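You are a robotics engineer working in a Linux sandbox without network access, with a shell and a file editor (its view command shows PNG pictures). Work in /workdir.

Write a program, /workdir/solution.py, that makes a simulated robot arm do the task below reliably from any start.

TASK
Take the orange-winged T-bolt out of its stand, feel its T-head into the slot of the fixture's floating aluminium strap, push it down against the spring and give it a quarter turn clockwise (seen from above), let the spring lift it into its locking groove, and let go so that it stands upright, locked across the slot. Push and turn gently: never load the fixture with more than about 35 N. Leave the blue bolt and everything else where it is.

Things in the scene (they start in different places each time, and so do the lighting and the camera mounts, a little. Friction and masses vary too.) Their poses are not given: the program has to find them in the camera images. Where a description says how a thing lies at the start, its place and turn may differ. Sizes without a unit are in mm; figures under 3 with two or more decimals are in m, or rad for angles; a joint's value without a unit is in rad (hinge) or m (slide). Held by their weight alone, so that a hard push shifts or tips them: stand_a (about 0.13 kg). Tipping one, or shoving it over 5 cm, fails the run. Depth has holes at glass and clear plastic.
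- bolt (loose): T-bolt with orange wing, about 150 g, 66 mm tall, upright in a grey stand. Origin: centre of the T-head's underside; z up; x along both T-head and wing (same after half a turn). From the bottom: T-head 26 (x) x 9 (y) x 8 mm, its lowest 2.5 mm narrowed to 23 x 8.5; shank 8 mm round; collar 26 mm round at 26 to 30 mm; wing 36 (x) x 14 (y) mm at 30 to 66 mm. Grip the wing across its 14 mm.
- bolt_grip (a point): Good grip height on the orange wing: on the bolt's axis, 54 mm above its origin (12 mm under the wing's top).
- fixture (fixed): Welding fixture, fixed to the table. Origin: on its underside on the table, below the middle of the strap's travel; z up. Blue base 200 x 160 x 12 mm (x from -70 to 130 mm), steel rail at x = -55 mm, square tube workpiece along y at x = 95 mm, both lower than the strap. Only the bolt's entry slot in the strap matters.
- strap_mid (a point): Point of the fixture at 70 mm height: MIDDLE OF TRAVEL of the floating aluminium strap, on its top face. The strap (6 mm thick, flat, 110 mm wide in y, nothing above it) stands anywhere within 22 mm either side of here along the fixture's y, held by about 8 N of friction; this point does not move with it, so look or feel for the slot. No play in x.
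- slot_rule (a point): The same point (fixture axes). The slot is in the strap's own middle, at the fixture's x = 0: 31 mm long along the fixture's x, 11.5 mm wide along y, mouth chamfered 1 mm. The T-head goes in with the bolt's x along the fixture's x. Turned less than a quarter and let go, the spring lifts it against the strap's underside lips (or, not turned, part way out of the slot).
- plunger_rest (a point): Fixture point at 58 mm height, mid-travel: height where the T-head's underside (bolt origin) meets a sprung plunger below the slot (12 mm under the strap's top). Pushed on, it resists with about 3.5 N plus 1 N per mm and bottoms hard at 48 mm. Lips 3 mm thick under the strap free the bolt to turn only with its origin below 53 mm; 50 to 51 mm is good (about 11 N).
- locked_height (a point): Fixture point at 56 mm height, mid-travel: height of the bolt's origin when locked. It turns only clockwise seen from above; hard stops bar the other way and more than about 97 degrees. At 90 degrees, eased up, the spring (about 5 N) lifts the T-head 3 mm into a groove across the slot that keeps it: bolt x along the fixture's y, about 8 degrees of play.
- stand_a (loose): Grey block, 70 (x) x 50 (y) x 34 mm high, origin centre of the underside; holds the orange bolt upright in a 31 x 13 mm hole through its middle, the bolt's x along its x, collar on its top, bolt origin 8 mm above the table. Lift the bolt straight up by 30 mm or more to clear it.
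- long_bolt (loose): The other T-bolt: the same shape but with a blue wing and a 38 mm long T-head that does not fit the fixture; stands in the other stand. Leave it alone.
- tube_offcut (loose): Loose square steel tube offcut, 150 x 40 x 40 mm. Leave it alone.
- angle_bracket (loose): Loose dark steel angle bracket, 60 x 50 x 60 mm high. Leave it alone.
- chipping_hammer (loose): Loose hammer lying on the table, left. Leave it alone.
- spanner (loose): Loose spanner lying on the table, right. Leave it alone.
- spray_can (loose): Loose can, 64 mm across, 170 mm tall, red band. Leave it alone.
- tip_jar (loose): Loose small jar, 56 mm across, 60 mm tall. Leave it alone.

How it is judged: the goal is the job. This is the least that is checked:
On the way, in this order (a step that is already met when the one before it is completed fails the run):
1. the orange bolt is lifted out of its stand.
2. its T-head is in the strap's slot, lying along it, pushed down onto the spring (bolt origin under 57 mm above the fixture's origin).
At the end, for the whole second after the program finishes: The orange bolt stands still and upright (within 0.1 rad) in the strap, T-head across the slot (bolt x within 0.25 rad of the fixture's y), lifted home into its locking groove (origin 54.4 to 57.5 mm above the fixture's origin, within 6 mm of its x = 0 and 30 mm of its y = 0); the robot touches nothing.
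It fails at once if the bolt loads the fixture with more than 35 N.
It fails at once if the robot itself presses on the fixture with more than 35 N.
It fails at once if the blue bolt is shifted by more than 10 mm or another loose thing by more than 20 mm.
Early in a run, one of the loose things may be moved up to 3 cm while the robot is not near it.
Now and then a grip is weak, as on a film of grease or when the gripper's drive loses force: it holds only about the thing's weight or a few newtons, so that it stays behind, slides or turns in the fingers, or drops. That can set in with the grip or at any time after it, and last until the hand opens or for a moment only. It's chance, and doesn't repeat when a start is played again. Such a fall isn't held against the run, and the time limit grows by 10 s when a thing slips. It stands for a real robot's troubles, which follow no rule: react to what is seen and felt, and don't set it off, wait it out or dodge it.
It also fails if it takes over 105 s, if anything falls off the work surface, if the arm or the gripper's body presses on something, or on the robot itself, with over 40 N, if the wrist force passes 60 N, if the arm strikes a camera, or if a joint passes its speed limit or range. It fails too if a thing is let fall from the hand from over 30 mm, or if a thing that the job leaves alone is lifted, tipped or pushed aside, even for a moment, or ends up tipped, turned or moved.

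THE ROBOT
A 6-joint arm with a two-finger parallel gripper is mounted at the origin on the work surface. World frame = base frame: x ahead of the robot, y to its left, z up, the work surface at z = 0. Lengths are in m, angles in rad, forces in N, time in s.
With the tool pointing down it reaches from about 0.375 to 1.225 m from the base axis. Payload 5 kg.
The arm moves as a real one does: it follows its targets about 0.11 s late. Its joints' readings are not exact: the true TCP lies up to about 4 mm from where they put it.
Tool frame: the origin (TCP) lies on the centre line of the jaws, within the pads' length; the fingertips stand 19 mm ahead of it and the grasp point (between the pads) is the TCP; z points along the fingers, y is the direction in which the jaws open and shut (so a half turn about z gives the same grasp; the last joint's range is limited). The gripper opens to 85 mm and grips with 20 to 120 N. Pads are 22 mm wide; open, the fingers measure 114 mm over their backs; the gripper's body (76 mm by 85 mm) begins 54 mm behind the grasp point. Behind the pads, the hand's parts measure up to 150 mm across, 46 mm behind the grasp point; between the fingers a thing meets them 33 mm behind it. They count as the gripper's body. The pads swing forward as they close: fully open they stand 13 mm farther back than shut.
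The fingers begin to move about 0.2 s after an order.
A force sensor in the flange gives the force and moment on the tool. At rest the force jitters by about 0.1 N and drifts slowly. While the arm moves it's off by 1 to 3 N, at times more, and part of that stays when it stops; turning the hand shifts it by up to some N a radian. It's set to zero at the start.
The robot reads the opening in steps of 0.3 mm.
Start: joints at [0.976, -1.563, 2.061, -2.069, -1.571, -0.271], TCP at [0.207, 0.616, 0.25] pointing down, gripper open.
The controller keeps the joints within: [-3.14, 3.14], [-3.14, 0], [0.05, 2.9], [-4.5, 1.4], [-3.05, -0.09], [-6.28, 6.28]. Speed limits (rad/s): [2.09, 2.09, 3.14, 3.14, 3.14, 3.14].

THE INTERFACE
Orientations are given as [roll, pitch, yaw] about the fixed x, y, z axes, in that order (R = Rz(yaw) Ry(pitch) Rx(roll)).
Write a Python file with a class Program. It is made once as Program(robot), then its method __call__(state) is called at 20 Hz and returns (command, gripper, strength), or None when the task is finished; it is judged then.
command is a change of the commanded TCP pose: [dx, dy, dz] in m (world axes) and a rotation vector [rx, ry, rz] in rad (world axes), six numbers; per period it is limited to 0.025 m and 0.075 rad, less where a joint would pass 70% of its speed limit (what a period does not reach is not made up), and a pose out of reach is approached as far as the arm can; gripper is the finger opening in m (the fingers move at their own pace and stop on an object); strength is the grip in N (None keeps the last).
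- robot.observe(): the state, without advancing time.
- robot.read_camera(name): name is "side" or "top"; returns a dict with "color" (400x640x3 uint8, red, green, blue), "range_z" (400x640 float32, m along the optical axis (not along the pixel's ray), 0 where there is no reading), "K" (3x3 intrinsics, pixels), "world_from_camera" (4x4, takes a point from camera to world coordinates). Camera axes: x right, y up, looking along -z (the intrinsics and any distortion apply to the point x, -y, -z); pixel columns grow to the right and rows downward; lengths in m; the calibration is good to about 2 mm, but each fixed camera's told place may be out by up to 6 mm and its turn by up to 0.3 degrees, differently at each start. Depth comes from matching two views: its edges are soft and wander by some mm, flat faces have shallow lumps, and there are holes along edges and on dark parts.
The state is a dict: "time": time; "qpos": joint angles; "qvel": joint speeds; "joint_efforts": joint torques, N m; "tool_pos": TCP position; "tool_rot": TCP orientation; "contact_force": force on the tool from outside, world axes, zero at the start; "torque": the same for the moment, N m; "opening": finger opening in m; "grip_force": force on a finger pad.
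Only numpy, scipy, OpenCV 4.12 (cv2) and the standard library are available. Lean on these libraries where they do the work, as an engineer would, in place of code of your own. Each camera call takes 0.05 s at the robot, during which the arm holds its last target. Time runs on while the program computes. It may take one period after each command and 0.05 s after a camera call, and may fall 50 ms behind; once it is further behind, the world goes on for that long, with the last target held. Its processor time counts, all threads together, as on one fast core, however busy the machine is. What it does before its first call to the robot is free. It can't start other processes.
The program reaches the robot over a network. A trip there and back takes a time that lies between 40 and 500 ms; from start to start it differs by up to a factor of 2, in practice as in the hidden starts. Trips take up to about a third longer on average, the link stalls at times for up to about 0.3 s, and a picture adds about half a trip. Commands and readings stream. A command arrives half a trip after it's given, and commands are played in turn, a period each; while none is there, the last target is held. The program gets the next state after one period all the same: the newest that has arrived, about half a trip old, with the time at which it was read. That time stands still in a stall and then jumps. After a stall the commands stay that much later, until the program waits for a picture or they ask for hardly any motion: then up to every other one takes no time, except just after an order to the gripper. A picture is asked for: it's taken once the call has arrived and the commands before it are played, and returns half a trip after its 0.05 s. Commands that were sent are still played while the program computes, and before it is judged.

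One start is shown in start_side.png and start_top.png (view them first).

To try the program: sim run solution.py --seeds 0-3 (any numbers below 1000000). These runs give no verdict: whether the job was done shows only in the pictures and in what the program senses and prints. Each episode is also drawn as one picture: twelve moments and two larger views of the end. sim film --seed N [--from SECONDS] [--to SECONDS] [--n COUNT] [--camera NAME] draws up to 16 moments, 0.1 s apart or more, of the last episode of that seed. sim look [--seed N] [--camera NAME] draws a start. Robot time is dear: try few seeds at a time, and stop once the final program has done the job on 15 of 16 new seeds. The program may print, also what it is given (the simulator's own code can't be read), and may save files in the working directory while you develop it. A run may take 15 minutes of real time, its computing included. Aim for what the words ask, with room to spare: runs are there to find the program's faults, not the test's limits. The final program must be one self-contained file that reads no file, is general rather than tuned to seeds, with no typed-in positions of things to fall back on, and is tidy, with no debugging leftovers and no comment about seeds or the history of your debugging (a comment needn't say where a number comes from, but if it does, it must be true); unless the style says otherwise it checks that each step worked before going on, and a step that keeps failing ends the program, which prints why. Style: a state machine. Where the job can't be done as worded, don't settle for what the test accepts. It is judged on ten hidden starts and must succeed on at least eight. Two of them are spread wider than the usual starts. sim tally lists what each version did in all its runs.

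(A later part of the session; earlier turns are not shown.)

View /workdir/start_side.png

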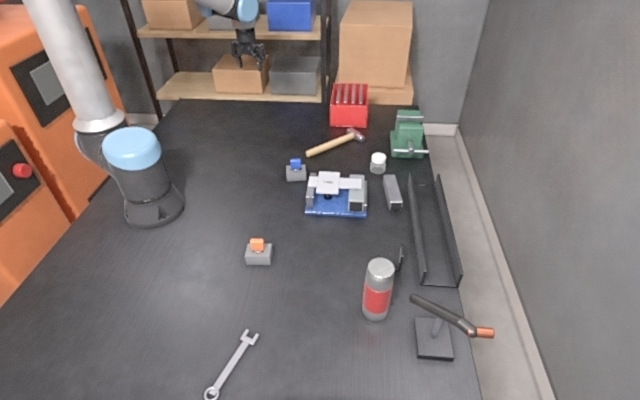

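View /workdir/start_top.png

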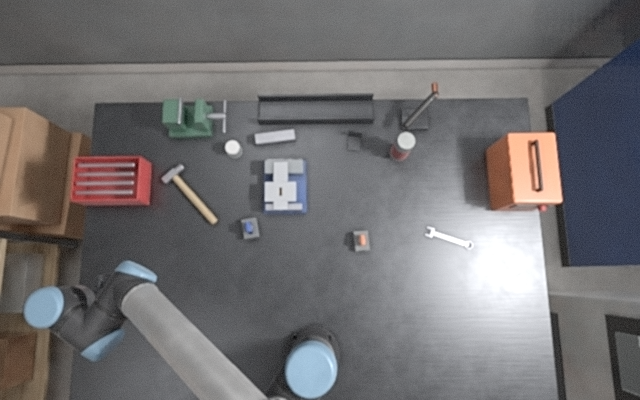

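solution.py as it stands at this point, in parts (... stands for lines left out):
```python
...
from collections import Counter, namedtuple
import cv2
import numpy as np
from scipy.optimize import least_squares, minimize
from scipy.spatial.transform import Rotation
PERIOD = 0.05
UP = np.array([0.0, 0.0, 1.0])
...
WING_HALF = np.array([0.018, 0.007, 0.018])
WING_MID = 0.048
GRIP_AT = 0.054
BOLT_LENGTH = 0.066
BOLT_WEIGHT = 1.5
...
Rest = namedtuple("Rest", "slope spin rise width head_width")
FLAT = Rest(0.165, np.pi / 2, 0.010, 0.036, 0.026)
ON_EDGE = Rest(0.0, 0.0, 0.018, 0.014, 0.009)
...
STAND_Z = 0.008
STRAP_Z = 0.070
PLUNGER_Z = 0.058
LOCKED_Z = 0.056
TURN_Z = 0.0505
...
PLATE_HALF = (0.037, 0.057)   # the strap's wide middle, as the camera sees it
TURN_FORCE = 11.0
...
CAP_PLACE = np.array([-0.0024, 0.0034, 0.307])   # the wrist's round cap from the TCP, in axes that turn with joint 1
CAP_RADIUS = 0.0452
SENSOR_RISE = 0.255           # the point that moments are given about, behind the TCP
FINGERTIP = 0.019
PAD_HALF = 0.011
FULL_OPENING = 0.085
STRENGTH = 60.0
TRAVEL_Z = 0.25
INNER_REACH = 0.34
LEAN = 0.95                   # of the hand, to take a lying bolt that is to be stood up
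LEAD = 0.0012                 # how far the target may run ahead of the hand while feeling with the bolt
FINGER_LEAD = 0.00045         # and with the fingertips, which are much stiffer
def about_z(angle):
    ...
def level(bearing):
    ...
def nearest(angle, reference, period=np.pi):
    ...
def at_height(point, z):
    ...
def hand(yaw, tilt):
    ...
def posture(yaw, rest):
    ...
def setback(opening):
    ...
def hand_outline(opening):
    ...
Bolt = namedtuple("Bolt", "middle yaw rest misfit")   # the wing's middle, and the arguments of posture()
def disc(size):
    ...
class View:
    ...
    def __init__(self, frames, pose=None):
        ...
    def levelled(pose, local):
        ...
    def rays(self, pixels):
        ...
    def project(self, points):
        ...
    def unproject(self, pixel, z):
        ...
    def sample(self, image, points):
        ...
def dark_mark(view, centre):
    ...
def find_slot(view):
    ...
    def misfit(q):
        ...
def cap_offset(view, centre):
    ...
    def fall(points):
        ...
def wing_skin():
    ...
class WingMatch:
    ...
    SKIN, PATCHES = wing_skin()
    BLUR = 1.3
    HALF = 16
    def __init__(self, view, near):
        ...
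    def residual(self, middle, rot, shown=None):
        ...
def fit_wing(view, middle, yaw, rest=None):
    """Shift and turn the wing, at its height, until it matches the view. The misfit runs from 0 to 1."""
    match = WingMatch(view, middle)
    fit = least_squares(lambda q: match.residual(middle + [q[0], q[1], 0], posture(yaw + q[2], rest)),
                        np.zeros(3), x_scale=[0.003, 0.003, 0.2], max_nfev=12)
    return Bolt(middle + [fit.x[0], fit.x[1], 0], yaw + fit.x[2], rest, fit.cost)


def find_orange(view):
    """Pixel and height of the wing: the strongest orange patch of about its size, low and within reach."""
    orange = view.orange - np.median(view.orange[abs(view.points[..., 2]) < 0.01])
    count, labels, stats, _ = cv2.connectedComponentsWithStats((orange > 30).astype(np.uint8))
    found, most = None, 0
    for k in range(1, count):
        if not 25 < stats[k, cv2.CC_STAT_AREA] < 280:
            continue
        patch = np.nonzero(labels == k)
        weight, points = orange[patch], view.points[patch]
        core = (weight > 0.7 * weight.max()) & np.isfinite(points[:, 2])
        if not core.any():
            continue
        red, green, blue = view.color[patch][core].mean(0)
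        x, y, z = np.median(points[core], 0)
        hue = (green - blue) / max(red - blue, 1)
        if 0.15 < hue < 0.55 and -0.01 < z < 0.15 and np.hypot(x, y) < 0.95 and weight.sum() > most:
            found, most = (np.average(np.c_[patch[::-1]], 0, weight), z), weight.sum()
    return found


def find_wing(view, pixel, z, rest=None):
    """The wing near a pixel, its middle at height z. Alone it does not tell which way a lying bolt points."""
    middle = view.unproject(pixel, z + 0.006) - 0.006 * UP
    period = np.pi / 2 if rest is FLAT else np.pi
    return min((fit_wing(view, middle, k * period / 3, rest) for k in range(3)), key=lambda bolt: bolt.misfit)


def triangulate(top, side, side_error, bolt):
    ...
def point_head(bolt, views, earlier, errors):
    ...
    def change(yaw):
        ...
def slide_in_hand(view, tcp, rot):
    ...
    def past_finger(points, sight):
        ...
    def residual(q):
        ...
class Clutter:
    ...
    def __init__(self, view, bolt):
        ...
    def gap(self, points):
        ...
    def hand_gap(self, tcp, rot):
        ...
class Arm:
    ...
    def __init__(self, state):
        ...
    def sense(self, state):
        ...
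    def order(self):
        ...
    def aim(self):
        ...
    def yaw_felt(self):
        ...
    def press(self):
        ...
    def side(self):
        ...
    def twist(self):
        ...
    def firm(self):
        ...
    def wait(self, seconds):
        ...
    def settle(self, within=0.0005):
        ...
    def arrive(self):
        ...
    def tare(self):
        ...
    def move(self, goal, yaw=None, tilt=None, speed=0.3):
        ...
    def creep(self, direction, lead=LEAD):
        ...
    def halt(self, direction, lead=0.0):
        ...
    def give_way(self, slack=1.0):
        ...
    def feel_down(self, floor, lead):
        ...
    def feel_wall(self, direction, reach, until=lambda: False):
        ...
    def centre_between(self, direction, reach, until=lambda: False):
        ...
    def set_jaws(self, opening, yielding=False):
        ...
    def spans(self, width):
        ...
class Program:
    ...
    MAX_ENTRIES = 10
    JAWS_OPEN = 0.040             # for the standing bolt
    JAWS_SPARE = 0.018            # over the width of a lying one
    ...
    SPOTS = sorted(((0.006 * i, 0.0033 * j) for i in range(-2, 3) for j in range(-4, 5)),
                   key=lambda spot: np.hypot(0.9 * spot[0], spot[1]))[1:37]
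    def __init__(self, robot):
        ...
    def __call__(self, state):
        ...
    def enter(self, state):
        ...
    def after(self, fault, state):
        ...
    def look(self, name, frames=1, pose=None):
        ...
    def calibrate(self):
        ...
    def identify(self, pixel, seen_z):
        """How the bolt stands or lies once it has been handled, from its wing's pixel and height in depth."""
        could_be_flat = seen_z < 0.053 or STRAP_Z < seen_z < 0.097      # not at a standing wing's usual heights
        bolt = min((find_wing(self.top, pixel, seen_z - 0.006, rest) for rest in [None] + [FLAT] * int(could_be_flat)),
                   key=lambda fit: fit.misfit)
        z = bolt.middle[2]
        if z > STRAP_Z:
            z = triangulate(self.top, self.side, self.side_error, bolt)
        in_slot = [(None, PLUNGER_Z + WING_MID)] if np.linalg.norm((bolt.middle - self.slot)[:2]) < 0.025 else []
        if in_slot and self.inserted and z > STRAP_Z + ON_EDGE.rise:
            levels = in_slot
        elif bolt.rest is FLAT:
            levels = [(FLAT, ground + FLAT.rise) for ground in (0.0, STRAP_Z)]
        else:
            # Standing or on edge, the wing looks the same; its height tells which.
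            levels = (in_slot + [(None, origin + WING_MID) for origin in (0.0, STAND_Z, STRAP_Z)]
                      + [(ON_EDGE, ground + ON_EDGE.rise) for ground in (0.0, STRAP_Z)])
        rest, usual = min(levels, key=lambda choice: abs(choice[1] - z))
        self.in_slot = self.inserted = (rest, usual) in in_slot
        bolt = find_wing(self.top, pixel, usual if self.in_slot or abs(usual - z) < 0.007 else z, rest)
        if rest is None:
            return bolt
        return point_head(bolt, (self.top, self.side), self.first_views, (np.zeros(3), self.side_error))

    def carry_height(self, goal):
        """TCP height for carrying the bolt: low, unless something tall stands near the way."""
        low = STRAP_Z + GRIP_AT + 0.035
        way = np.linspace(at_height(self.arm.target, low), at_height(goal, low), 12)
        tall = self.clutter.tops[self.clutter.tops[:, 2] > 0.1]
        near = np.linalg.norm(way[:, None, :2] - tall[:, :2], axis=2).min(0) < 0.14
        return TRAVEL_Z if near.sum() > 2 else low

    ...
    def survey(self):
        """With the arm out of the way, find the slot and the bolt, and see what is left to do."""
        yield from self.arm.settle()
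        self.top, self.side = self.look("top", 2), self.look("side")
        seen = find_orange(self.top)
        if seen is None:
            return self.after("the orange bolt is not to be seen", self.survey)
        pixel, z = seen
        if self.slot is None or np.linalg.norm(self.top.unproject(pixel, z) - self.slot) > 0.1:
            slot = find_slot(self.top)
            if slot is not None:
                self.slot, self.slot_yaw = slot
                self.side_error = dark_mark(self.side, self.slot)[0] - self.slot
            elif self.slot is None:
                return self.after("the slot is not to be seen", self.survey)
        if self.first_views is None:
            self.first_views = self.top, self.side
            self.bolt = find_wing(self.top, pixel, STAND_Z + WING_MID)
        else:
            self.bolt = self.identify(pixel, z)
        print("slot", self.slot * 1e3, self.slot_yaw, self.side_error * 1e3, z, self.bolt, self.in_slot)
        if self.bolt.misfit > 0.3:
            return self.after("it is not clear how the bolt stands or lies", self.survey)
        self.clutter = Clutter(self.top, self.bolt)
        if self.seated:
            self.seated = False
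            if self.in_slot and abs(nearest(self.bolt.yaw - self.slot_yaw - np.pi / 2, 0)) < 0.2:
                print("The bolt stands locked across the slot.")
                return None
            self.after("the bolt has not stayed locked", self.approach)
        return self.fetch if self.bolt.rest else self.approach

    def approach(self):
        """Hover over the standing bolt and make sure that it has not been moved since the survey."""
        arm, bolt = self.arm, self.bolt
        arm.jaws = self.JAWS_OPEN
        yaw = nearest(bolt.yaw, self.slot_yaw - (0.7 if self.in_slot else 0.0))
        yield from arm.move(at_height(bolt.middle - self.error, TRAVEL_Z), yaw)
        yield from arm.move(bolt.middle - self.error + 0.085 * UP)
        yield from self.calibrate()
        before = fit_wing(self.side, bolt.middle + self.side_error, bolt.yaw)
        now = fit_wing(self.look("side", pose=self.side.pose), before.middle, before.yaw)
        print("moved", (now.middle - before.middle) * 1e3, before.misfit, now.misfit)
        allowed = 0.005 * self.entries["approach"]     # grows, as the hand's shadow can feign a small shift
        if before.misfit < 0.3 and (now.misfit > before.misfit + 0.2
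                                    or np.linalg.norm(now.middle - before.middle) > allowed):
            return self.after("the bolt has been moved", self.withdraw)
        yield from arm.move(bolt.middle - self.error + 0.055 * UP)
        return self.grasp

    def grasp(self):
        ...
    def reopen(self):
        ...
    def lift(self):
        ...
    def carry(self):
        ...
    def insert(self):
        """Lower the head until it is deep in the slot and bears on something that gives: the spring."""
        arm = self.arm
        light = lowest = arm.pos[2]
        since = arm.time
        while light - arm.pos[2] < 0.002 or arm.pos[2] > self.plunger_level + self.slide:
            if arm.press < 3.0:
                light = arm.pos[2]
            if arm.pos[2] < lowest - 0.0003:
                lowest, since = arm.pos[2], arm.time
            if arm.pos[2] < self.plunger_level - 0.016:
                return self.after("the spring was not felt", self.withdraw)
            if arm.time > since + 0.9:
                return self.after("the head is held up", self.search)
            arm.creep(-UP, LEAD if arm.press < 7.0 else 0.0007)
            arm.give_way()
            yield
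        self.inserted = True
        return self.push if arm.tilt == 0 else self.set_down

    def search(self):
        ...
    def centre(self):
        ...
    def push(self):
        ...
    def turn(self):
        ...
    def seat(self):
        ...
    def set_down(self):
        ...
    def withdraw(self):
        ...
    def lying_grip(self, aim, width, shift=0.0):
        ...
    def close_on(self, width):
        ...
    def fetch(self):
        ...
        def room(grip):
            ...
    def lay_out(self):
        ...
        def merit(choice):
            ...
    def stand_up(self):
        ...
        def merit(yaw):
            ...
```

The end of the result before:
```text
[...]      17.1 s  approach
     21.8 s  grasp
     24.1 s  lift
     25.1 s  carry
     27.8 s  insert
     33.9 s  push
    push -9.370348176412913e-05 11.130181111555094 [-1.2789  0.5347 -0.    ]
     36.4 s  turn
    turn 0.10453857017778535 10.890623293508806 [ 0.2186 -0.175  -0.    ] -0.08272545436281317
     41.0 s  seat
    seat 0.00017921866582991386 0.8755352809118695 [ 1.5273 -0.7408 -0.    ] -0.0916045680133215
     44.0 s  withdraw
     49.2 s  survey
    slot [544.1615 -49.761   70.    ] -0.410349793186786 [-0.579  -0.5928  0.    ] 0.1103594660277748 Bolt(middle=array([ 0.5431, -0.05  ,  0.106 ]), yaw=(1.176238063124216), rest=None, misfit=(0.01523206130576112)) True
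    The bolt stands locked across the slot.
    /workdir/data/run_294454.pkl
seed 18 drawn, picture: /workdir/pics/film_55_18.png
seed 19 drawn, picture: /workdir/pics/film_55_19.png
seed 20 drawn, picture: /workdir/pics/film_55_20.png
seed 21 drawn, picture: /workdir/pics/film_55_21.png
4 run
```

```bash
cd /workdir; python3 - <<'E'
import re
s=open('solution.py').read()
def rep(a,b,n=1):
    global s
    assert s.count(a)==n,(s.count(a),a)
    s=s.replace(a,b)
def between(a,b,new):
    global s
    i=s.index(a); j=s.index(b,i) if b else len(s)
    s=s[:i]+new+s[j:]
s,n=re.subn(r'^ *print\("(inhand|cap|slot|moved|push|turn|seat|lay|standup|room|ways|identify)".*\n','',s,flags=re.M);print(n)
between("def find_orange(","def find_wing(",'''def find_orange(view, floor=None):
    """Pixel and height of the wing: the most orange patch of about its size, low and within reach, or None.

    A floor leaves out all that is lower, which parts a standing wing from a tan thing beside it.
    """
    orange = view.orange - np.median(view.orange[abs(view.points[..., 2]) < 0.01])
    mask = orange > 30 if floor is None else (orange > 30) & (view.points[..., 2] > floor)
    count, labels, stats, _ = cv2.connectedComponentsWithStats(mask.astype(np.uint8))
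    found, most = None, 0
    for k in range(1, count):
        if not 25 < stats[k, cv2.CC_STAT_AREA] < 280:
            continue
        patch = np.nonzero(labels == k)
        weight, points = orange[patch], view.points[patch]
        core = (weight > 0.7 * weight.max()) & np.isfinite(points[:, 2])
        if not core.any():
            continue
        red, green, blue = view.color[patch][core].mean(0)
        x, y, z = np.median(points[core], 0)
        hue = (green - blue) / max(red - blue, 1)       # 0 for red, 0.5 for tan
        score = (0.47 - hue) * weight.sum()
        if hue > 0.15 and -0.01 < z < 0.15 and np.hypot(x, y) < 0.95 and score > most:
            found, most = (np.average(np.c_[patch[::-1]], 0, weight), z), score
    return found


''')
rep("seen = find_orange(self.top)\n","seen = find_orange(self.top, 0.04) if self.bolt is None else None\n        seen = seen or find_orange(self.top) or find_orange(self.top, 0.04)\n")
rep("""        seen = find_orange(self.top, 0.04) if self.bolt is None else None
        seen = seen or find_orange(self.top) or find_orange(self.top, 0.04)
""","""        seen = find_orange(self.top) or find_orange(self.top, floor=0.04)
""")
rep('''is not to be seen", self.survey)''','''is not to be seen", self.step_aside)''',2)
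rep('''stands or lies", self.survey)''','''stands or lies", self.step_aside)''')
rep('''    def approach(self):''','''    def step_aside(self):
        """Swing the arm a little farther out of the cameras' way."""
        yield from self.arm.move(about_z(0.3).apply(self.home[0]))
        return self.survey

    def approach(self):''')
rep("        if in_slot and self.inserted and z > STRAP_Z + ON_EDGE.rise:","        highest = np.inf if self.seated else STRAP_Z + WING_MID - 0.004\n        if in_slot and self.inserted and STRAP_Z + ON_EDGE.rise < z < highest:")
rep("if arm.time > since + 0.9:","if arm.time > since + 0.9 and arm.press > 3.0:")
between("        yaw = nearest(bolt.yaw, self.slot_yaw - (0.7","        yield from arm.move(bolt.middle - self.error + 0.055",'''        yaw = nearest(bolt.yaw, self.slot_yaw - (0.7 if self.in_slot else 0.0))
        square = nearest(self.slot_yaw, yaw, np.pi / 2)
        if self.in_slot and abs(yaw - square) < 0.2:
            yaw = square        # slot and groove leave the head less play than the picture's error
        yield from arm.move(at_height(bolt.middle - self.error, TRAVEL_Z), yaw)
        yield from arm.move(bolt.middle - self.error + 0.09 * UP)
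        yield from self.calibrate()
        # The hand or its shadow can feign a shift, so the check relents when the survey keeps disagreeing.
        tries = self.entries["approach"]
        if tries <= 2 and self.bolt_has_moved(0.005 * tries):
            return self.after("the bolt has been moved", self.withdraw)
''')
rep('''    def carry_height(self, goal):''','''    def bolt_has_moved(self, allowed):
        """Whether the side camera, if it saw the wing in the survey, now sees it elsewhere."""
        before = fit_wing(self.side, self.bolt.middle + self.side_error, self.bolt.yaw)
        if before.misfit > 0.3:
            return False
        now = fit_wing(self.look("side", pose=self.side.pose), before.middle, before.yaw)
        return now.misfit > before.misfit + 0.2 or np.linalg.norm(now.middle - before.middle) > allowed

    def carry_height(self, goal):''')
open('solution.py','w').write(s)
E
cat solution.py; awk 'length>120{print FILENAME": "FNR}' solution.py
```

```text
11
"""Lock the orange T-bolt in the fixture's strap. Units: m, rad, N, s.

The usual way through the states is
    survey, approach, grasp, lift, carry, insert, (search, insert,) push, turn, seat, withdraw, survey.
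Cameras bring the head to within a few mm of the slot; the rest is done by feel. After a fault the
robot withdraws and surveys again, and goes on from wherever it finds the bolt. A bolt that has fallen
is laid in a clear place (fetch, lay_out), taken with a leaning hand and stood in the slot (stand_up,
insert, set_down), where it can be gripped from above again.
"""
from collections import Counter, namedtuple

import cv2
import numpy as np
from scipy.optimize import least_squares, minimize
from scipy.spatial.transform import Rotation

PERIOD = 0.05
UP = np.array([0.0, 0.0, 1.0])

# The bolt, in its own frame.
WING_HALF = np.array([0.018, 0.007, 0.018])
WING_MID = 0.048
GRIP_AT = 0.054
BOLT_LENGTH = 0.066
BOLT_WEIGHT = 1.5

# The ways it can lie: the slope of its axis (head up), its turn about that axis, the height of the wing's
# middle, and the level widths of wing and head.
Rest = namedtuple("Rest", "slope spin rise width head_width")
FLAT = Rest(0.165, np.pi / 2, 0.010, 0.036, 0.026)
ON_EDGE = Rest(0.0, 0.0, 0.018, 0.014, 0.009)

# Heights of the bolt's origin above the table.
STAND_Z = 0.008
STRAP_Z = 0.070
PLUNGER_Z = 0.058
LOCKED_Z = 0.056
TURN_Z = 0.0505

# The fixture.
PLATE_HALF = (0.037, 0.057)   # the strap's wide middle, as the camera sees it
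TURN_FORCE = 11.0

# The robot.
CAP_PLACE = np.array([-0.0024, 0.0034, 0.307])   # the wrist's round cap from the TCP, in axes that turn with joint 1
CAP_RADIUS = 0.0452
SENSOR_RISE = 0.255           # the point that moments are given about, behind the TCP
FINGERTIP = 0.019
PAD_HALF = 0.011
FULL_OPENING = 0.085
STRENGTH = 60.0
TRAVEL_Z = 0.25
INNER_REACH = 0.34
LEAN = 0.95                   # of the hand, to take a lying bolt that is to be stood up
LEAD = 0.0012                 # how far the target may run ahead of the hand while feeling with the bolt
FINGER_LEAD = 0.00045         # and with the fingertips, which are much stiffer


def about_z(angle):
    return Rotation.from_rotvec(angle * UP)


def level(bearing):
    """Level unit vector."""
    return np.array([np.cos(bearing), np.sin(bearing), 0.0])


def nearest(angle, reference, period=np.pi):
    """The angle, give or take whole periods, that is nearest to the reference."""
    return angle + period * np.round((reference - angle) / period)


def at_height(point, z):
    return np.array([point[0], point[1], z])


def hand(yaw, tilt):
    """Tool orientation: pointing down with its x at the yaw, then tilted about the jaws' axis towards that x."""
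    return Rotation.from_euler("ZXY", [yaw, np.pi, tilt])


def posture(yaw, rest):
    """Orientation of a bolt: upright (rest None) with its x at the yaw, or lying with its wing towards it."""
    if rest is None:
        return about_z(yaw)
    return Rotation.from_euler("ZYZ", [yaw, np.pi / 2 + rest.slope, rest.spin])


def setback(opening):
    """How much farther back the pads stand at an opening than when shut."""
    return 0.013 * (opening / FULL_OPENING) ** 2


def hand_outline(opening):
    """Points on the outside of the fingers, their links and the gripper's body, in the tool frame."""
    half = opening / 2
    profile = [(half + 0.008, 0.008), (half + 0.014, -0.015), (half + 0.030, -0.033)]
    return np.array([[x, side * y, z] for x in (-PAD_HALF, PAD_HALF) for side in (-1, 1) for y, z in profile]
                    + [[x, y, -0.054] for x in (-0.036, 0.036) for y in (-0.025, 0.025)])


# ---------------------------------------------------------------------------------------- seeing

Bolt = namedtuple("Bolt", "middle yaw rest misfit")   # the wing's middle, and the arguments of posture()


def disc(size):
    return cv2.getStructuringElement(cv2.MORPH_ELLIPSE, (size, size))


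class View:
    """The mean of some frames of one camera. Without a pose, the told one is levelled on the table."""

    def __init__(self, frames, pose=None):
        self.focal = np.diag(frames[0]["K"])[:2]
        self.principal = frames[0]["K"][:2, 2]
        self.color = np.mean([f["color"] for f in frames], axis=0, dtype=np.float32)
        self.grey = self.color.mean(2)
        self.orange = self.color[..., 0] - self.color[..., 2]
        depth = np.array([f["range_z"] for f in frames])
        count = (depth > 0).sum(0)
        depth = np.where(count > 0, depth.sum(0) / np.maximum(count, 1), np.nan)
        local = self.rays(np.stack(np.indices(depth.shape)[::-1], -1)) * depth[..., None]
        self.pose = self.levelled(frames[0]["world_from_camera"], local) if pose is None else pose
        self.eye = self.pose[:3, 3]
        self.points = local @ self.pose[:3, :3].T + self.eye

    @staticmethod
    def levelled(pose, local):
        p = local[::3, ::3].reshape(-1, 3) @ pose[:3, :3].T + pose[:3, 3]
        p = p[(abs(p[:, 2]) < 0.025) & (p[:, 0] > 0) & (np.hypot(p[:, 0], p[:, 1]) < 0.9)]
        rows = np.c_[p[:, :2] - pose[:2, 3], np.ones(len(p))]
        slope_x, slope_y, rise = least_squares(lambda c: rows @ c - p[:, 2], np.zeros(3), lambda c: rows,
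                                               loss="cauchy", f_scale=0.004).x
        pose = pose.copy()
        pose[:3, :3] = Rotation.from_rotvec([-slope_y, slope_x, 0]).as_matrix() @ pose[:3, :3]
        pose[2, 3] -= rise
        return pose

    def rays(self, pixels):
        xy = (pixels - self.principal) / self.focal
        return np.stack([xy[..., 0], -xy[..., 1], -np.ones(xy.shape[:-1])], -1)

    def project(self, points):
        q = (points - self.eye) @ self.pose[:3, :3] * [1, -1, -1]
        return q[..., :2] / q[..., 2:] * self.focal + self.principal

    def unproject(self, pixel, z):
        ray = self.pose[:3, :3] @ self.rays(np.asarray(pixel, float))
        return self.eye + ray * (z - self.eye[2]) / ray[2]

    def sample(self, image, points):
        """Image values at a 2-D array of world points."""
        pixels = self.project(points).astype(np.float32)
        return cv2.remap(image, pixels[..., 0], pixels[..., 1], cv2.INTER_CUBIC, borderMode=cv2.BORDER_REPLICATE)


def dark_mark(view, centre):
    """Centre and bearing of the slot's dark mouth, from a guess at its centre."""
    span = np.linspace(-0.024, 0.024, 49)
    grid = np.stack([*np.meshgrid(span, span), np.zeros((49, 49))], -1)
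    for _ in range(3):
        patch = view.sample(view.grey, centre + grid)
        weight = np.median(patch) - patch
        weight = np.maximum(weight - 0.3 * weight.max(), 1e-9)
        centre = centre + np.average(grid, axis=(0, 1), weights=weight)
    m = cv2.moments(weight)
    return centre, 0.5 * np.arctan2(2 * m["mu11"], m["mu20"] - m["mu02"])


def find_slot(view):
    """Centre and bearing of the slot: a dark mark in a wide face at the strap's height, over a blue base."""
    z = view.points[..., 2]
    face = cv2.morphologyEx((abs(z - STRAP_Z + 0.004) < 0.018).astype(np.uint8), cv2.MORPH_CLOSE, disc(5))
    base = ((view.orange < -20) & (abs(z - 0.012) < 0.02)).astype(np.float32)
    inner = (cv2.erode(face, disc(15)) > 0) & (cv2.blur(base, (61, 61)) > 0.01)
    dark = cv2.GaussianBlur(cv2.morphologyEx(view.grey, cv2.MORPH_BLACKHAT, disc(7)), (0, 0), 1.5)
    _, contrast, _, pixel = cv2.minMaxLoc(dark * inner)
    if contrast < 15:
        return None
    centre, yaw = dark_mark(view, view.unproject(pixel, STRAP_Z))

    # The plate's outline is longer than the slot's, so it gives the better bearing.
    edges = [([t, s * PLATE_HALF[1], 0], [0, s, 0]) for s in (-1, 1) for t in np.linspace(-0.03, 0.03, 20)]
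    edges += [([s * PLATE_HALF[0], k * t, 0], [s, 0, 0])
              for s in (-1, 1) for k in (-1, 1) for t in np.linspace(0.031, 0.05, 7)]
    spot, outward = np.moveaxis(np.array(edges), 1, 0)
    probes = np.array([spot - 0.002 * outward, spot + 0.002 * outward])

    def misfit(q):
        points = probes @ about_z(yaw + q[2]).as_matrix().T + centre + [q[0], q[1], 0]
        inside, outside = view.sample(view.grey, points)
        return np.mean(outside - inside)

    simplex = np.r_[np.zeros((1, 3)), np.diag([0.002, 0.002, 0.04])]
    q = minimize(misfit, np.zeros(3), method="Nelder-Mead", options={"initial_simplex": simplex, "fatol": 0.02}).x
    return centre + [q[0] / 2, q[1] / 2, 0], yaw + q[2]


def cap_offset(view, centre):
    """Where the top camera sees the wrist's cap, less where it should be; None if it is not clear."""
    away = centre - view.eye
    # On the side towards the camera the cap's skirt blurs its rim.
    spokes = np.array([level(np.arctan2(away[1], away[0]) + a) for a in np.linspace(-1.9, 1.9, 60)])
    pale_blue = view.grey - view.orange

    def fall(points):
        """How sharply the cap's colour ends, going outwards through the points."""
        return view.sample(pale_blue, points - 0.0015 * spokes) - view.sample(pale_blue, points + 0.0015 * spokes)

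    span = np.arange(-0.016, 0.0161, 0.001)
    shifts = np.stack(np.meshgrid(span, span, 0.0), -1).reshape(-1, 1, 3)
    rim = centre + CAP_RADIUS * spokes
    shift = shifts[np.clip(fall(rim + shifts), -30, 30).sum(1).argmax(), 0]
    steps = np.arange(-0.004, 0.004, 0.0002)
    off = steps[fall(rim + shift + steps[:, None, None] * spokes).argmax(0)]
    fit = least_squares(lambda c: spokes[:, :2] @ c - off, np.zeros(2), loss="cauchy", f_scale=0.001)
    return shift + [*fit.x, 0] if np.mean(abs(fit.fun) < 0.0015) > 0.6 else None


def wing_skin():
    """Points on the wing's faces, about its middle, and their normals times their areas."""
    points, patches = [], []
    for axis in range(3):
        ticks = [((np.arange(n) + 0.5) * 2 / n - 1) * half for n, half in zip((8, 4, 8), WING_HALF)]
        for sign in (-1, 1):
            ticks[axis] = [sign * WING_HALF[axis]]
            face = np.stack(np.meshgrid(*ticks), -1).reshape(-1, 3)
            area = 4 * WING_HALF.prod() / WING_HALF[axis] / len(face)
            points.append(face)
            patches.append(np.tile(sign * area * np.eye(3)[axis], (len(face), 1)))
    return np.concatenate(points), np.concatenate(patches)


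class WingMatch:
    """Compares the orange that a view shows near a place with a blurred drawing of the wing."""
    SKIN, PATCHES = wing_skin()
    BLUR = 1.3
    HALF = 16

    def __init__(self, view, near):
        self.view = view
        limit = np.array(view.grey.shape[::-1]) - self.HALF - 1
        col, row = np.clip(np.round(view.project(near)), self.HALF, limit).astype(int)
        span = np.arange(-self.HALF, self.HALF + 1)
        self.cols, self.rows = col + span, row + span
        window = np.ix_(self.rows, self.cols)
        close = cv2.dilate((np.linalg.norm(view.points[window] - near, axis=2) < 0.06).astype(np.uint8), disc(7))
        red, green, blue = np.moveaxis(view.color[window], 2, 0)
        seen = red - blue - 1.5 * np.maximum(green - blue - 0.35 * np.maximum(red - blue, 0), 0)   # tan counts for less
        seen = (np.maximum(seen - np.median(seen), 0) * close).ravel()
        self.seen = seen / max(np.linalg.norm(seen), 100)

    def residual(self, middle, rot, shown=None):
        points, patches = rot.apply(self.SKIN) + middle, rot.apply(self.PATCHES)
        sight = self.view.eye - points
        light = 0.6 + 0.4 * np.maximum(patches[:, 2], 0) / np.linalg.norm(patches, axis=1)
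        weight = np.maximum((patches * sight).sum(1), 0) * light
        if shown:
            weight = weight * shown(points, sight)
        u, v = self.view.project(points).T
        across = np.exp(-0.5 * ((self.cols - u[:, None]) / self.BLUR) ** 2)
        down = np.exp(-0.5 * ((self.rows - v[:, None]) / self.BLUR) ** 2)
        drawn = ((down.T * weight) @ across).ravel()
        return drawn / (np.linalg.norm(drawn) + 1e-12) - self.seen


def fit_wing(view, middle, yaw, rest=None):
    """Shift and turn the wing, at its height, until it matches the view. The misfit runs from 0 to 1."""
    match = WingMatch(view, middle)
    fit = least_squares(lambda q: match.residual(middle + [q[0], q[1], 0], posture(yaw + q[2], rest)),
                        np.zeros(3), x_scale=[0.003, 0.003, 0.2], max_nfev=12)
    return Bolt(middle + [fit.x[0], fit.x[1], 0], yaw + fit.x[2], rest, fit.cost)


def find_orange(view, floor=None):
    """Pixel and height of the wing: the most orange patch of about its size, low and within reach, or None.

    A floor leaves out all that is lower, which parts a standing wing from a tan thing beside it.
    """
    orange = view.orange - np.median(view.orange[abs(view.points[..., 2]) < 0.01])
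    mask = orange > 30 if floor is None else (orange > 30) & (view.points[..., 2] > floor)
    count, labels, stats, _ = cv2.connectedComponentsWithStats(mask.astype(np.uint8))
    found, most = None, 0
    for k in range(1, count):
        if not 25 < stats[k, cv2.CC_STAT_AREA] < 280:
            continue
        patch = np.nonzero(labels == k)
        weight, points = orange[patch], view.points[patch]
        core = (weight > 0.7 * weight.max()) & np.isfinite(points[:, 2])
        if not core.any():
            continue
        red, green, blue = view.color[patch][core].mean(0)
        x, y, z = np.median(points[core], 0)
        hue = (green - blue) / max(red - blue, 1)       # 0 for red, 0.5 for tan
        score = (0.47 - hue) * weight.sum()
        if hue > 0.15 and -0.01 < z < 0.15 and np.hypot(x, y) < 0.95 and score > most:
            found, most = (np.average(np.c_[patch[::-1]], 0, weight), z), score
    return found


def find_wing(view, pixel, z, rest=None):
    """The wing near a pixel, its middle at height z. Alone it does not tell which way a lying bolt points."""
    middle = view.unproject(pixel, z + 0.006) - 0.006 * UP
    period = np.pi / 2 if rest is FLAT else np.pi
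    return min((fit_wing(view, middle, k * period / 3, rest) for k in range(3)), key=lambda bolt: bolt.misfit)


def triangulate(top, side, side_error, bolt):
    """Height of the wing's middle, where the two cameras' lines of sight to it meet."""
    other = fit_wing(side, bolt.middle + side_error, bolt.yaw, bolt.rest)
    if other.misfit > 0.3:
        return bolt.middle[2]
    rays = [(view.eye - seen.middle) / (view.eye - seen.middle)[2] for view, seen in ((top, bolt), (side, other))]
    closing = rays[0] - rays[1]
    return bolt.middle[2] + (other.middle - side_error - bolt.middle) @ closing / (closing @ closing)


def point_head(bolt, views, earlier, errors):
    """Turn a lying wing so that shank and head fall where the views have changed most since the earlier ones."""
    steel = np.array([[x, 0, 0.004] for x in np.linspace(-0.009, 0.009, 5)]
                     + [[0, 0, z] for z in np.linspace(0.008, 0.018, 4)]) - WING_MID * UP
    changes = [np.clip(np.nan_to_num(now.points[..., 2] - then.points[..., 2]) / 0.01, -1, 1).astype(np.float32)
               + np.minimum(abs(now.grey - then.grey) / 100, 1) for now, then in zip(views, earlier)]
< truncated lines 326-722 >
...lf.in_slot)
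        if not arm.spans(2 * WING_HALF[1]):
            return self.after("the fingers have not closed on the wing", self.withdraw)
        if not arm.firm:
            return self.after("the grip is weak", self.reopen)
        self.holding = True
        self.plunger_level, self.slide = PLUNGER_Z + GRIP_AT, 0.005
        if self.in_slot:
            arm.zero[2] -= BOLT_WEIGHT
            return self.insert
        return self.lift

    def reopen(self):
        """Open the fingers round the standing bolt, to grip it afresh."""
        self.holding = False
        yield from self.arm.set_jaws(self.JAWS_OPEN)
        return self.grasp

    def lift(self):
        """Draw the bolt straight up, unless the grip fails while the stand still guides its head."""
        arm = self.arm
        down = arm.target.copy()
        yield from arm.move(down + 0.015 * UP, speed=0.04)
        yield from arm.settle(0.004)
        if not arm.firm:
            yield from arm.move(down + 0.006 * UP, speed=0.02)
            return self.after("the grip has weakened", self.reopen)
        yield from arm.move(at_height(down, max(self.carry_height(self.slot), down[2] + 0.04)), speed=0.12)
        yield from arm.settle(0.02)
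        return self.carry

    def carry(self):
        """Bring the head over the slot, leaving room for any slide that the bolt has made in the hand."""
        arm = self.arm
        yaw = nearest(self.slot_yaw, arm.yaw)
        yield from arm.move(at_height(self.slot - self.error, arm.target[2]), yaw, speed=0.25)
        yield from arm.move(at_height(arm.target, STRAP_Z + GRIP_AT + 0.035))
        yield from self.calibrate()
        slide = slide_in_hand(self.look("side", pose=self.side.pose), arm.pos + self.error + self.side_error, arm.rot)
        self.slide = 0.022 if slide is None else np.clip(slide - 0.002, 0, 0.028)
        yield from arm.move(self.slot - self.error + (GRIP_AT + self.slide + 0.007) * UP, speed=0.05)
        yield from arm.tare()
        return self.insert

    # ---- feeling the head in, and locking it

    def insert(self):
        """Lower the head until it is deep in the slot and bears on something that gives: the spring."""
        arm = self.arm
        light = lowest = arm.pos[2]
        since = arm.time
        while light - arm.pos[2] < 0.002 or arm.pos[2] > self.plunger_level + self.slide:
            if arm.press < 3.0:
                light = arm.pos[2]
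            if arm.pos[2] < lowest - 0.0003:
                lowest, since = arm.pos[2], arm.time
            if arm.pos[2] < self.plunger_level - 0.016:
                return self.after("the spring was not felt", self.withdraw)
            if arm.time > since + 0.9 and arm.press > 3.0:
                return self.after("the head is held up", self.search)
            arm.creep(-UP, LEAD if arm.press < 7.0 else 0.0007)
            arm.give_way()
            yield
        self.inserted = True
        return self.push if arm.tilt == 0 else self.set_down

    def search(self):
        """Peck at spots round about, until the strap does not bear the head."""
        arm = self.arm
        across = level(self.slot_yaw + np.pi / 2)
        arm.halt(-UP, 0.0004)
        yield from arm.wait(0.35)
        borne = (yield from arm.wait(0.15))[2] - arm.zero[2]
        start, hop = arm.target.copy(), 0.0014 * UP
        yield from arm.move(start + hop)
        yield from arm.settle(0.0003)
        if (yield from arm.feel_wall(across, 0.0033)) is not None:
            yield from arm.move(arm.target - 0.0015 * across)
            return self.after("only the head's narrow tip is in the slot", self.centre)
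        for spot in self.SPOTS:
            goal = start + about_z(self.slot_yaw).apply([*spot, 0])
            yield from arm.move(at_height(arm.target, start[2]) + hop)
            yield from arm.move(goal + hop, speed=0.03)
            yield from arm.wait(0.1)
            yield from arm.move(goal)
            yield from arm.settle(0.0009)
            yield from arm.wait(0.2)
            if (yield from arm.wait(0.1))[2] - arm.zero[2] < 0.45 * borne:
                return self.insert
        yield from arm.move(arm.target + 0.02 * UP)
        return self.after("the slot cannot be felt", None)

    def centre(self):
        """With the head's tip in the mouth, feel for the slot's ends and go to the middle."""
        arm = self.arm
        yield from arm.settle()
        yield from arm.centre_between(level(self.slot_yaw), 0.011)
        return self.insert

    def push(self):
        """Press the bolt down on the spring until its head is under the lips."""
        arm = self.arm
        turn_level = self.plunger_level - (PLUNGER_Z - TURN_Z)
        # The hand's height counts only if the bolt was gripped at a known height, in its stand.
        least, most = (TURN_FORCE, TURN_FORCE) if self.in_slot else (TURN_FORCE - 1.5, TURN_FORCE + 1)
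        press, end = 0.0, arm.time + 10
        while press < least or (press < most and arm.pos[2] > turn_level):
            if arm.pos[2] < turn_level - 0.012 or arm.time > end:
                return self.after("the spring could not be pressed", self.set_down)
            if not arm.firm:
                return self.after("the grip has weakened", self.set_down)
            arm.creep(-UP, LEAD + 0.00002 * press)
            arm.give_way()
            yield
            press += 0.5 * (arm.press - press)
        arm.halt(-UP, 0.0005)
        yield from arm.wait(0.4)
        if not self.in_slot and abs(arm.pos[2] - turn_level) > 0.004:
            return self.after("the bolt has slid in the hand", self.set_down)
        return self.turn

    def turn(self):
        """Turn clockwise until the head is across the slot, keeping it down and yielding sideways."""
        arm = self.arm
        first = arm.yaw
        goal = nearest(self.slot_yaw - np.pi / 2, first - 0.8)
        press, end = arm.press, arm.time + 15
        while arm.yaw_felt > goal + 0.005:
            now = arm.yaw_felt
            if abs(arm.twist) > 0.4 or arm.time > end:
                arm.yaw = now + 0.02
                return self.after("the bolt would not turn", self.set_down)
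            if not arm.firm:
                return self.after("the grip has weakened", self.set_down)
            press += 0.3 * (arm.press - press)
            if press < TURN_FORCE - 2.5:
                if arm.pos[2] < self.plunger_level - 0.02:
                    return self.after("the spring was lost", self.withdraw)
                arm.creep(-UP, 0.001)
            else:
                # Slowly where the lips or the end stop could bar the way, and while a side force lasts.
                lead = 0.05 if now > first - 0.16 or now < goal + 0.15 else 0.18
                lead *= np.clip((8 - np.linalg.norm(arm.side)) / 5, 0, 1)
                arm.yaw = max(goal, arm.yaw - 0.55 * PERIOD, min(arm.yaw, now - lead))
            arm.give_way(2.0)
            yield
        self.spring = press
        return self.seat

    def seat(self):
        """Ease up until the strap takes the spring, and check that the head has risen into the groove."""
        arm = self.arm
        # The spring gives 1 mm for each N, so its force tells how far below the groove's roof the head is.
        home = arm.pos[2] + LOCKED_Z - TURN_Z + 0.001 * (self.spring - TURN_FORCE)
        for _ in range(2):
            end = arm.time + 6
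            while arm.press > 1.5 and arm.time < end:
                arm.creep(UP, (0.0007 if arm.pos[2] < home - 0.0015 else 0.0004) - 0.00004 * arm.press)
                arm.give_way(1.5)
                yield
            arm.halt(UP, -0.0001)
            self.seated = arm.pos[2] > home - 0.001
            if not self.seated:
                # Either it bears on the lips beside the groove, or it is home and has slid in the hand.
                yield from arm.wait(0.4)
                self.seated = yield from arm.centre_between(level(self.slot_yaw), 0.005, lambda: arm.press > 6.0)
            if self.seated:
                return self.withdraw
        return self.after("the head did not rise into its groove", self.withdraw)

    def set_down(self):
        """Take the load off the spring, so that the bolt stands in the slot to be gripped afresh."""
        arm = self.arm
        end = arm.time + 5
        while arm.press > 2.5 and arm.time < end:
            arm.creep(UP, 0.0007)
            arm.give_way()
            yield
        arm.halt(UP)
        return self.withdraw

    def withdraw(self):
        """Let go and take the arm out of the cameras' way."""
        arm = self.arm
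        self.holding = False
        yield from arm.set_jaws(np.clip(arm.opening + self.JAWS_SPARE, self.JAWS_OPEN, FULL_OPENING))
        yield from arm.move(at_height(arm.target, TRAVEL_Z), speed=0.2)
        yield from arm.move(*self.home, tilt=0.0)
        return self.survey

    # ---- a bolt that has fallen

    def lying_grip(self, aim, width, shift=0.0):
        """TCP place that puts the pads' lowest edge beside the lying bolt, shifted from the wing's middle to the head."""
        edge = aim.apply([-PAD_HALF * np.sign(self.arm.tilt), 0, FINGERTIP - setback(width)])
        place = self.bolt.middle + posture(self.bolt.yaw, self.bolt.rest).apply(-shift * UP)
        return place - self.error - 0.0065 * UP - edge

    def close_on(self, width):
        yield from self.arm.settle()
        yield from self.arm.set_jaws(0.0)
        self.holding = self.arm.spans(width) and self.arm.firm
        return self.holding

    def fetch(self):
        """Pick the lying bolt up from above: by its wing, or where the hand has no room, its head or its ends."""
        arm, bolt = self.arm, self.bolt
        grips = [(bolt.rest.width, 0.0, 0.0), (bolt.rest.head_width, WING_MID - 0.005, 0.0),
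                 (BOLT_LENGTH, WING_MID - BOLT_LENGTH / 2, np.pi / 2)]

        def room(grip):
            width, shift, turn = grip
            aim = hand(bolt.yaw + turn, 0.0)
            place = self.lying_grip(aim, width, shift)
            outline = aim.apply(hand_outline(width + self.JAWS_SPARE)) + place + self.error
            return min(self.clutter.gap(outline), np.hypot(*place[:2]) - INNER_REACH, 0.012)

        width, shift, turn = grip = max(grips, key=room)
        if room(grip) < 0.005:
            return self.after("the bolt has fallen where the hand has no room", None)
        arm.jaws = width + self.JAWS_SPARE
        yaw = nearest(bolt.yaw + turn, np.arctan2(bolt.middle[1], bolt.middle[0]))
        above = self.lying_grip(hand(yaw, 0.0), width, shift) + 0.11 * UP
        yield from arm.move(at_height(above, TRAVEL_Z), yaw)
        yield from arm.move(above)
        yield from self.calibrate()
        place = self.lying_grip(arm.aim, width, shift)
        yield from arm.move(at_height(place, above[2]))
        if bolt.middle[2] < bolt.rest.rise + 0.003:
            yield from arm.move(place, speed=0.1)
        else:
            # It lies on something whose height only the depth image gives.
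            yield from arm.move(place + 0.005 * UP, speed=0.1)
            yield from arm.tare()
            if (yield from arm.feel_down(place[2], FINGER_LEAD)):
                yield from arm.move(arm.target + 0.0045 * UP)
        if not (yield from self.close_on(width)):
            return self.after("the lying bolt could not be gripped", self.withdraw)
        return self.lay_out

    def lay_out(self):
        """Lay the bolt on the table where there is room for the leaning hand, its wing not towards the base."""
        arm, bolt = self.arm, self.bolt

        def merit(choice):
            spot, yaw = choice
            room = min(self.clutter.gap(spot - 0.01 * level(yaw)), self.clutter.hand_gap(spot, hand(yaw, -LEAN)))
            return (10 * min(room, 0.11) - np.linalg.norm(spot - bolt.middle) / 4
                    - abs(nearest(yaw - bolt.yaw, 0, 2 * np.pi)) / 40)

        spot, yaw = max(((radius * level(bearing) + bolt.rest.rise * UP, bearing + turn)
                         for radius in (0.42, 0.48, 0.54) for bearing in np.arange(-0.9, 1.0, 0.15)
                         for turn in (-1.3, -0.65, 0, 0.65, 1.3)), key=merit)
        turn = nearest(yaw - bolt.yaw, -arm.yaw / 2, 2 * np.pi)      # keeps the last joint within its range
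        down = spot + about_z(turn).apply(arm.target + self.error - bolt.middle)
        height = max(self.carry_height(spot) - 0.03, arm.target[2] + 0.04)
        yield from arm.move(at_height(arm.target, height), speed=0.15)
        yield from arm.move(at_height(down, height), arm.yaw + turn, speed=0.25)
        yield from arm.move(down + 0.005 * UP, speed=0.12)
        yield from arm.tare()
        yield from arm.feel_down(down[2] - 0.002, 0.0007)
        self.holding = False
        yield from arm.set_jaws(arm.opening + self.JAWS_SPARE)
        self.bolt = bolt._replace(middle=spot + self.error, yaw=yaw)
        return self.stand_up

    def stand_up(self):
        """Grip it with the hand leaning over the wing's end, and lean the other way to hang it upright over the slot."""
        arm, bolt = self.arm, self.bolt
        width = bolt.rest.width
        yaw = nearest(bolt.yaw, 0.8 * arm.yaw)
        sense = np.sign(np.cos(yaw - bolt.yaw))       # whether the tool's x points to the wing's end
        yield from arm.move(arm.target + 0.04 * UP)
        arm.jaws = width + self.JAWS_SPARE
        yield from arm.move(at_height(bolt.middle - self.error, arm.target[2]), yaw, -sense * LEAN)
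        yield from arm.move(self.lying_grip(arm.aim, width), speed=0.06)
        if not (yield from self.close_on(width)):
            return self.after("the lying bolt could not be gripped", self.withdraw)
        origin = bolt.middle - self.error + posture(bolt.yaw, bolt.rest).apply(-WING_MID * UP)
        arm.tip = arm.aim.apply(origin - arm.target, inverse=True)

        tilt = sense * (np.pi / 2 + bolt.rest.slope - LEAN)
        slot = self.slot - self.error

        def merit(yaw):
            inward = sense * level(yaw) @ slot / np.linalg.norm(slot)    # of the wrist's lean
            room = self.clutter.hand_gap(slot + 0.04 * UP, hand(yaw, tilt))
            return min(room, 0.12) - 0.2 * max(inward - 0.3, 0) - 0.003 * abs(yaw - arm.yaw)

        yaw = max((nearest(self.slot_yaw + bolt.rest.spin + half, arm.yaw / 2, 2 * np.pi) for half in (0, np.pi)),
                  key=merit)
        tcp = slot - hand(yaw, tilt).apply(arm.tip)
        yield from arm.move(at_height(arm.target, self.carry_height(slot)), speed=0.15)
        yield from arm.move(arm.target, tilt=0.0)
        yield from arm.move(at_height(tcp, arm.target[2]), yaw, speed=0.25)
        yield from arm.move(arm.target, tilt=tilt)
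        yield from arm.move(tcp + 0.010 * UP, speed=0.08)
        yield from arm.tare()
        self.plunger_level, self.slide = tcp[2] - (STRAP_Z - PLUNGER_Z), 0.005
        return self.insert
solution.py: 914
solution.py: 988
```

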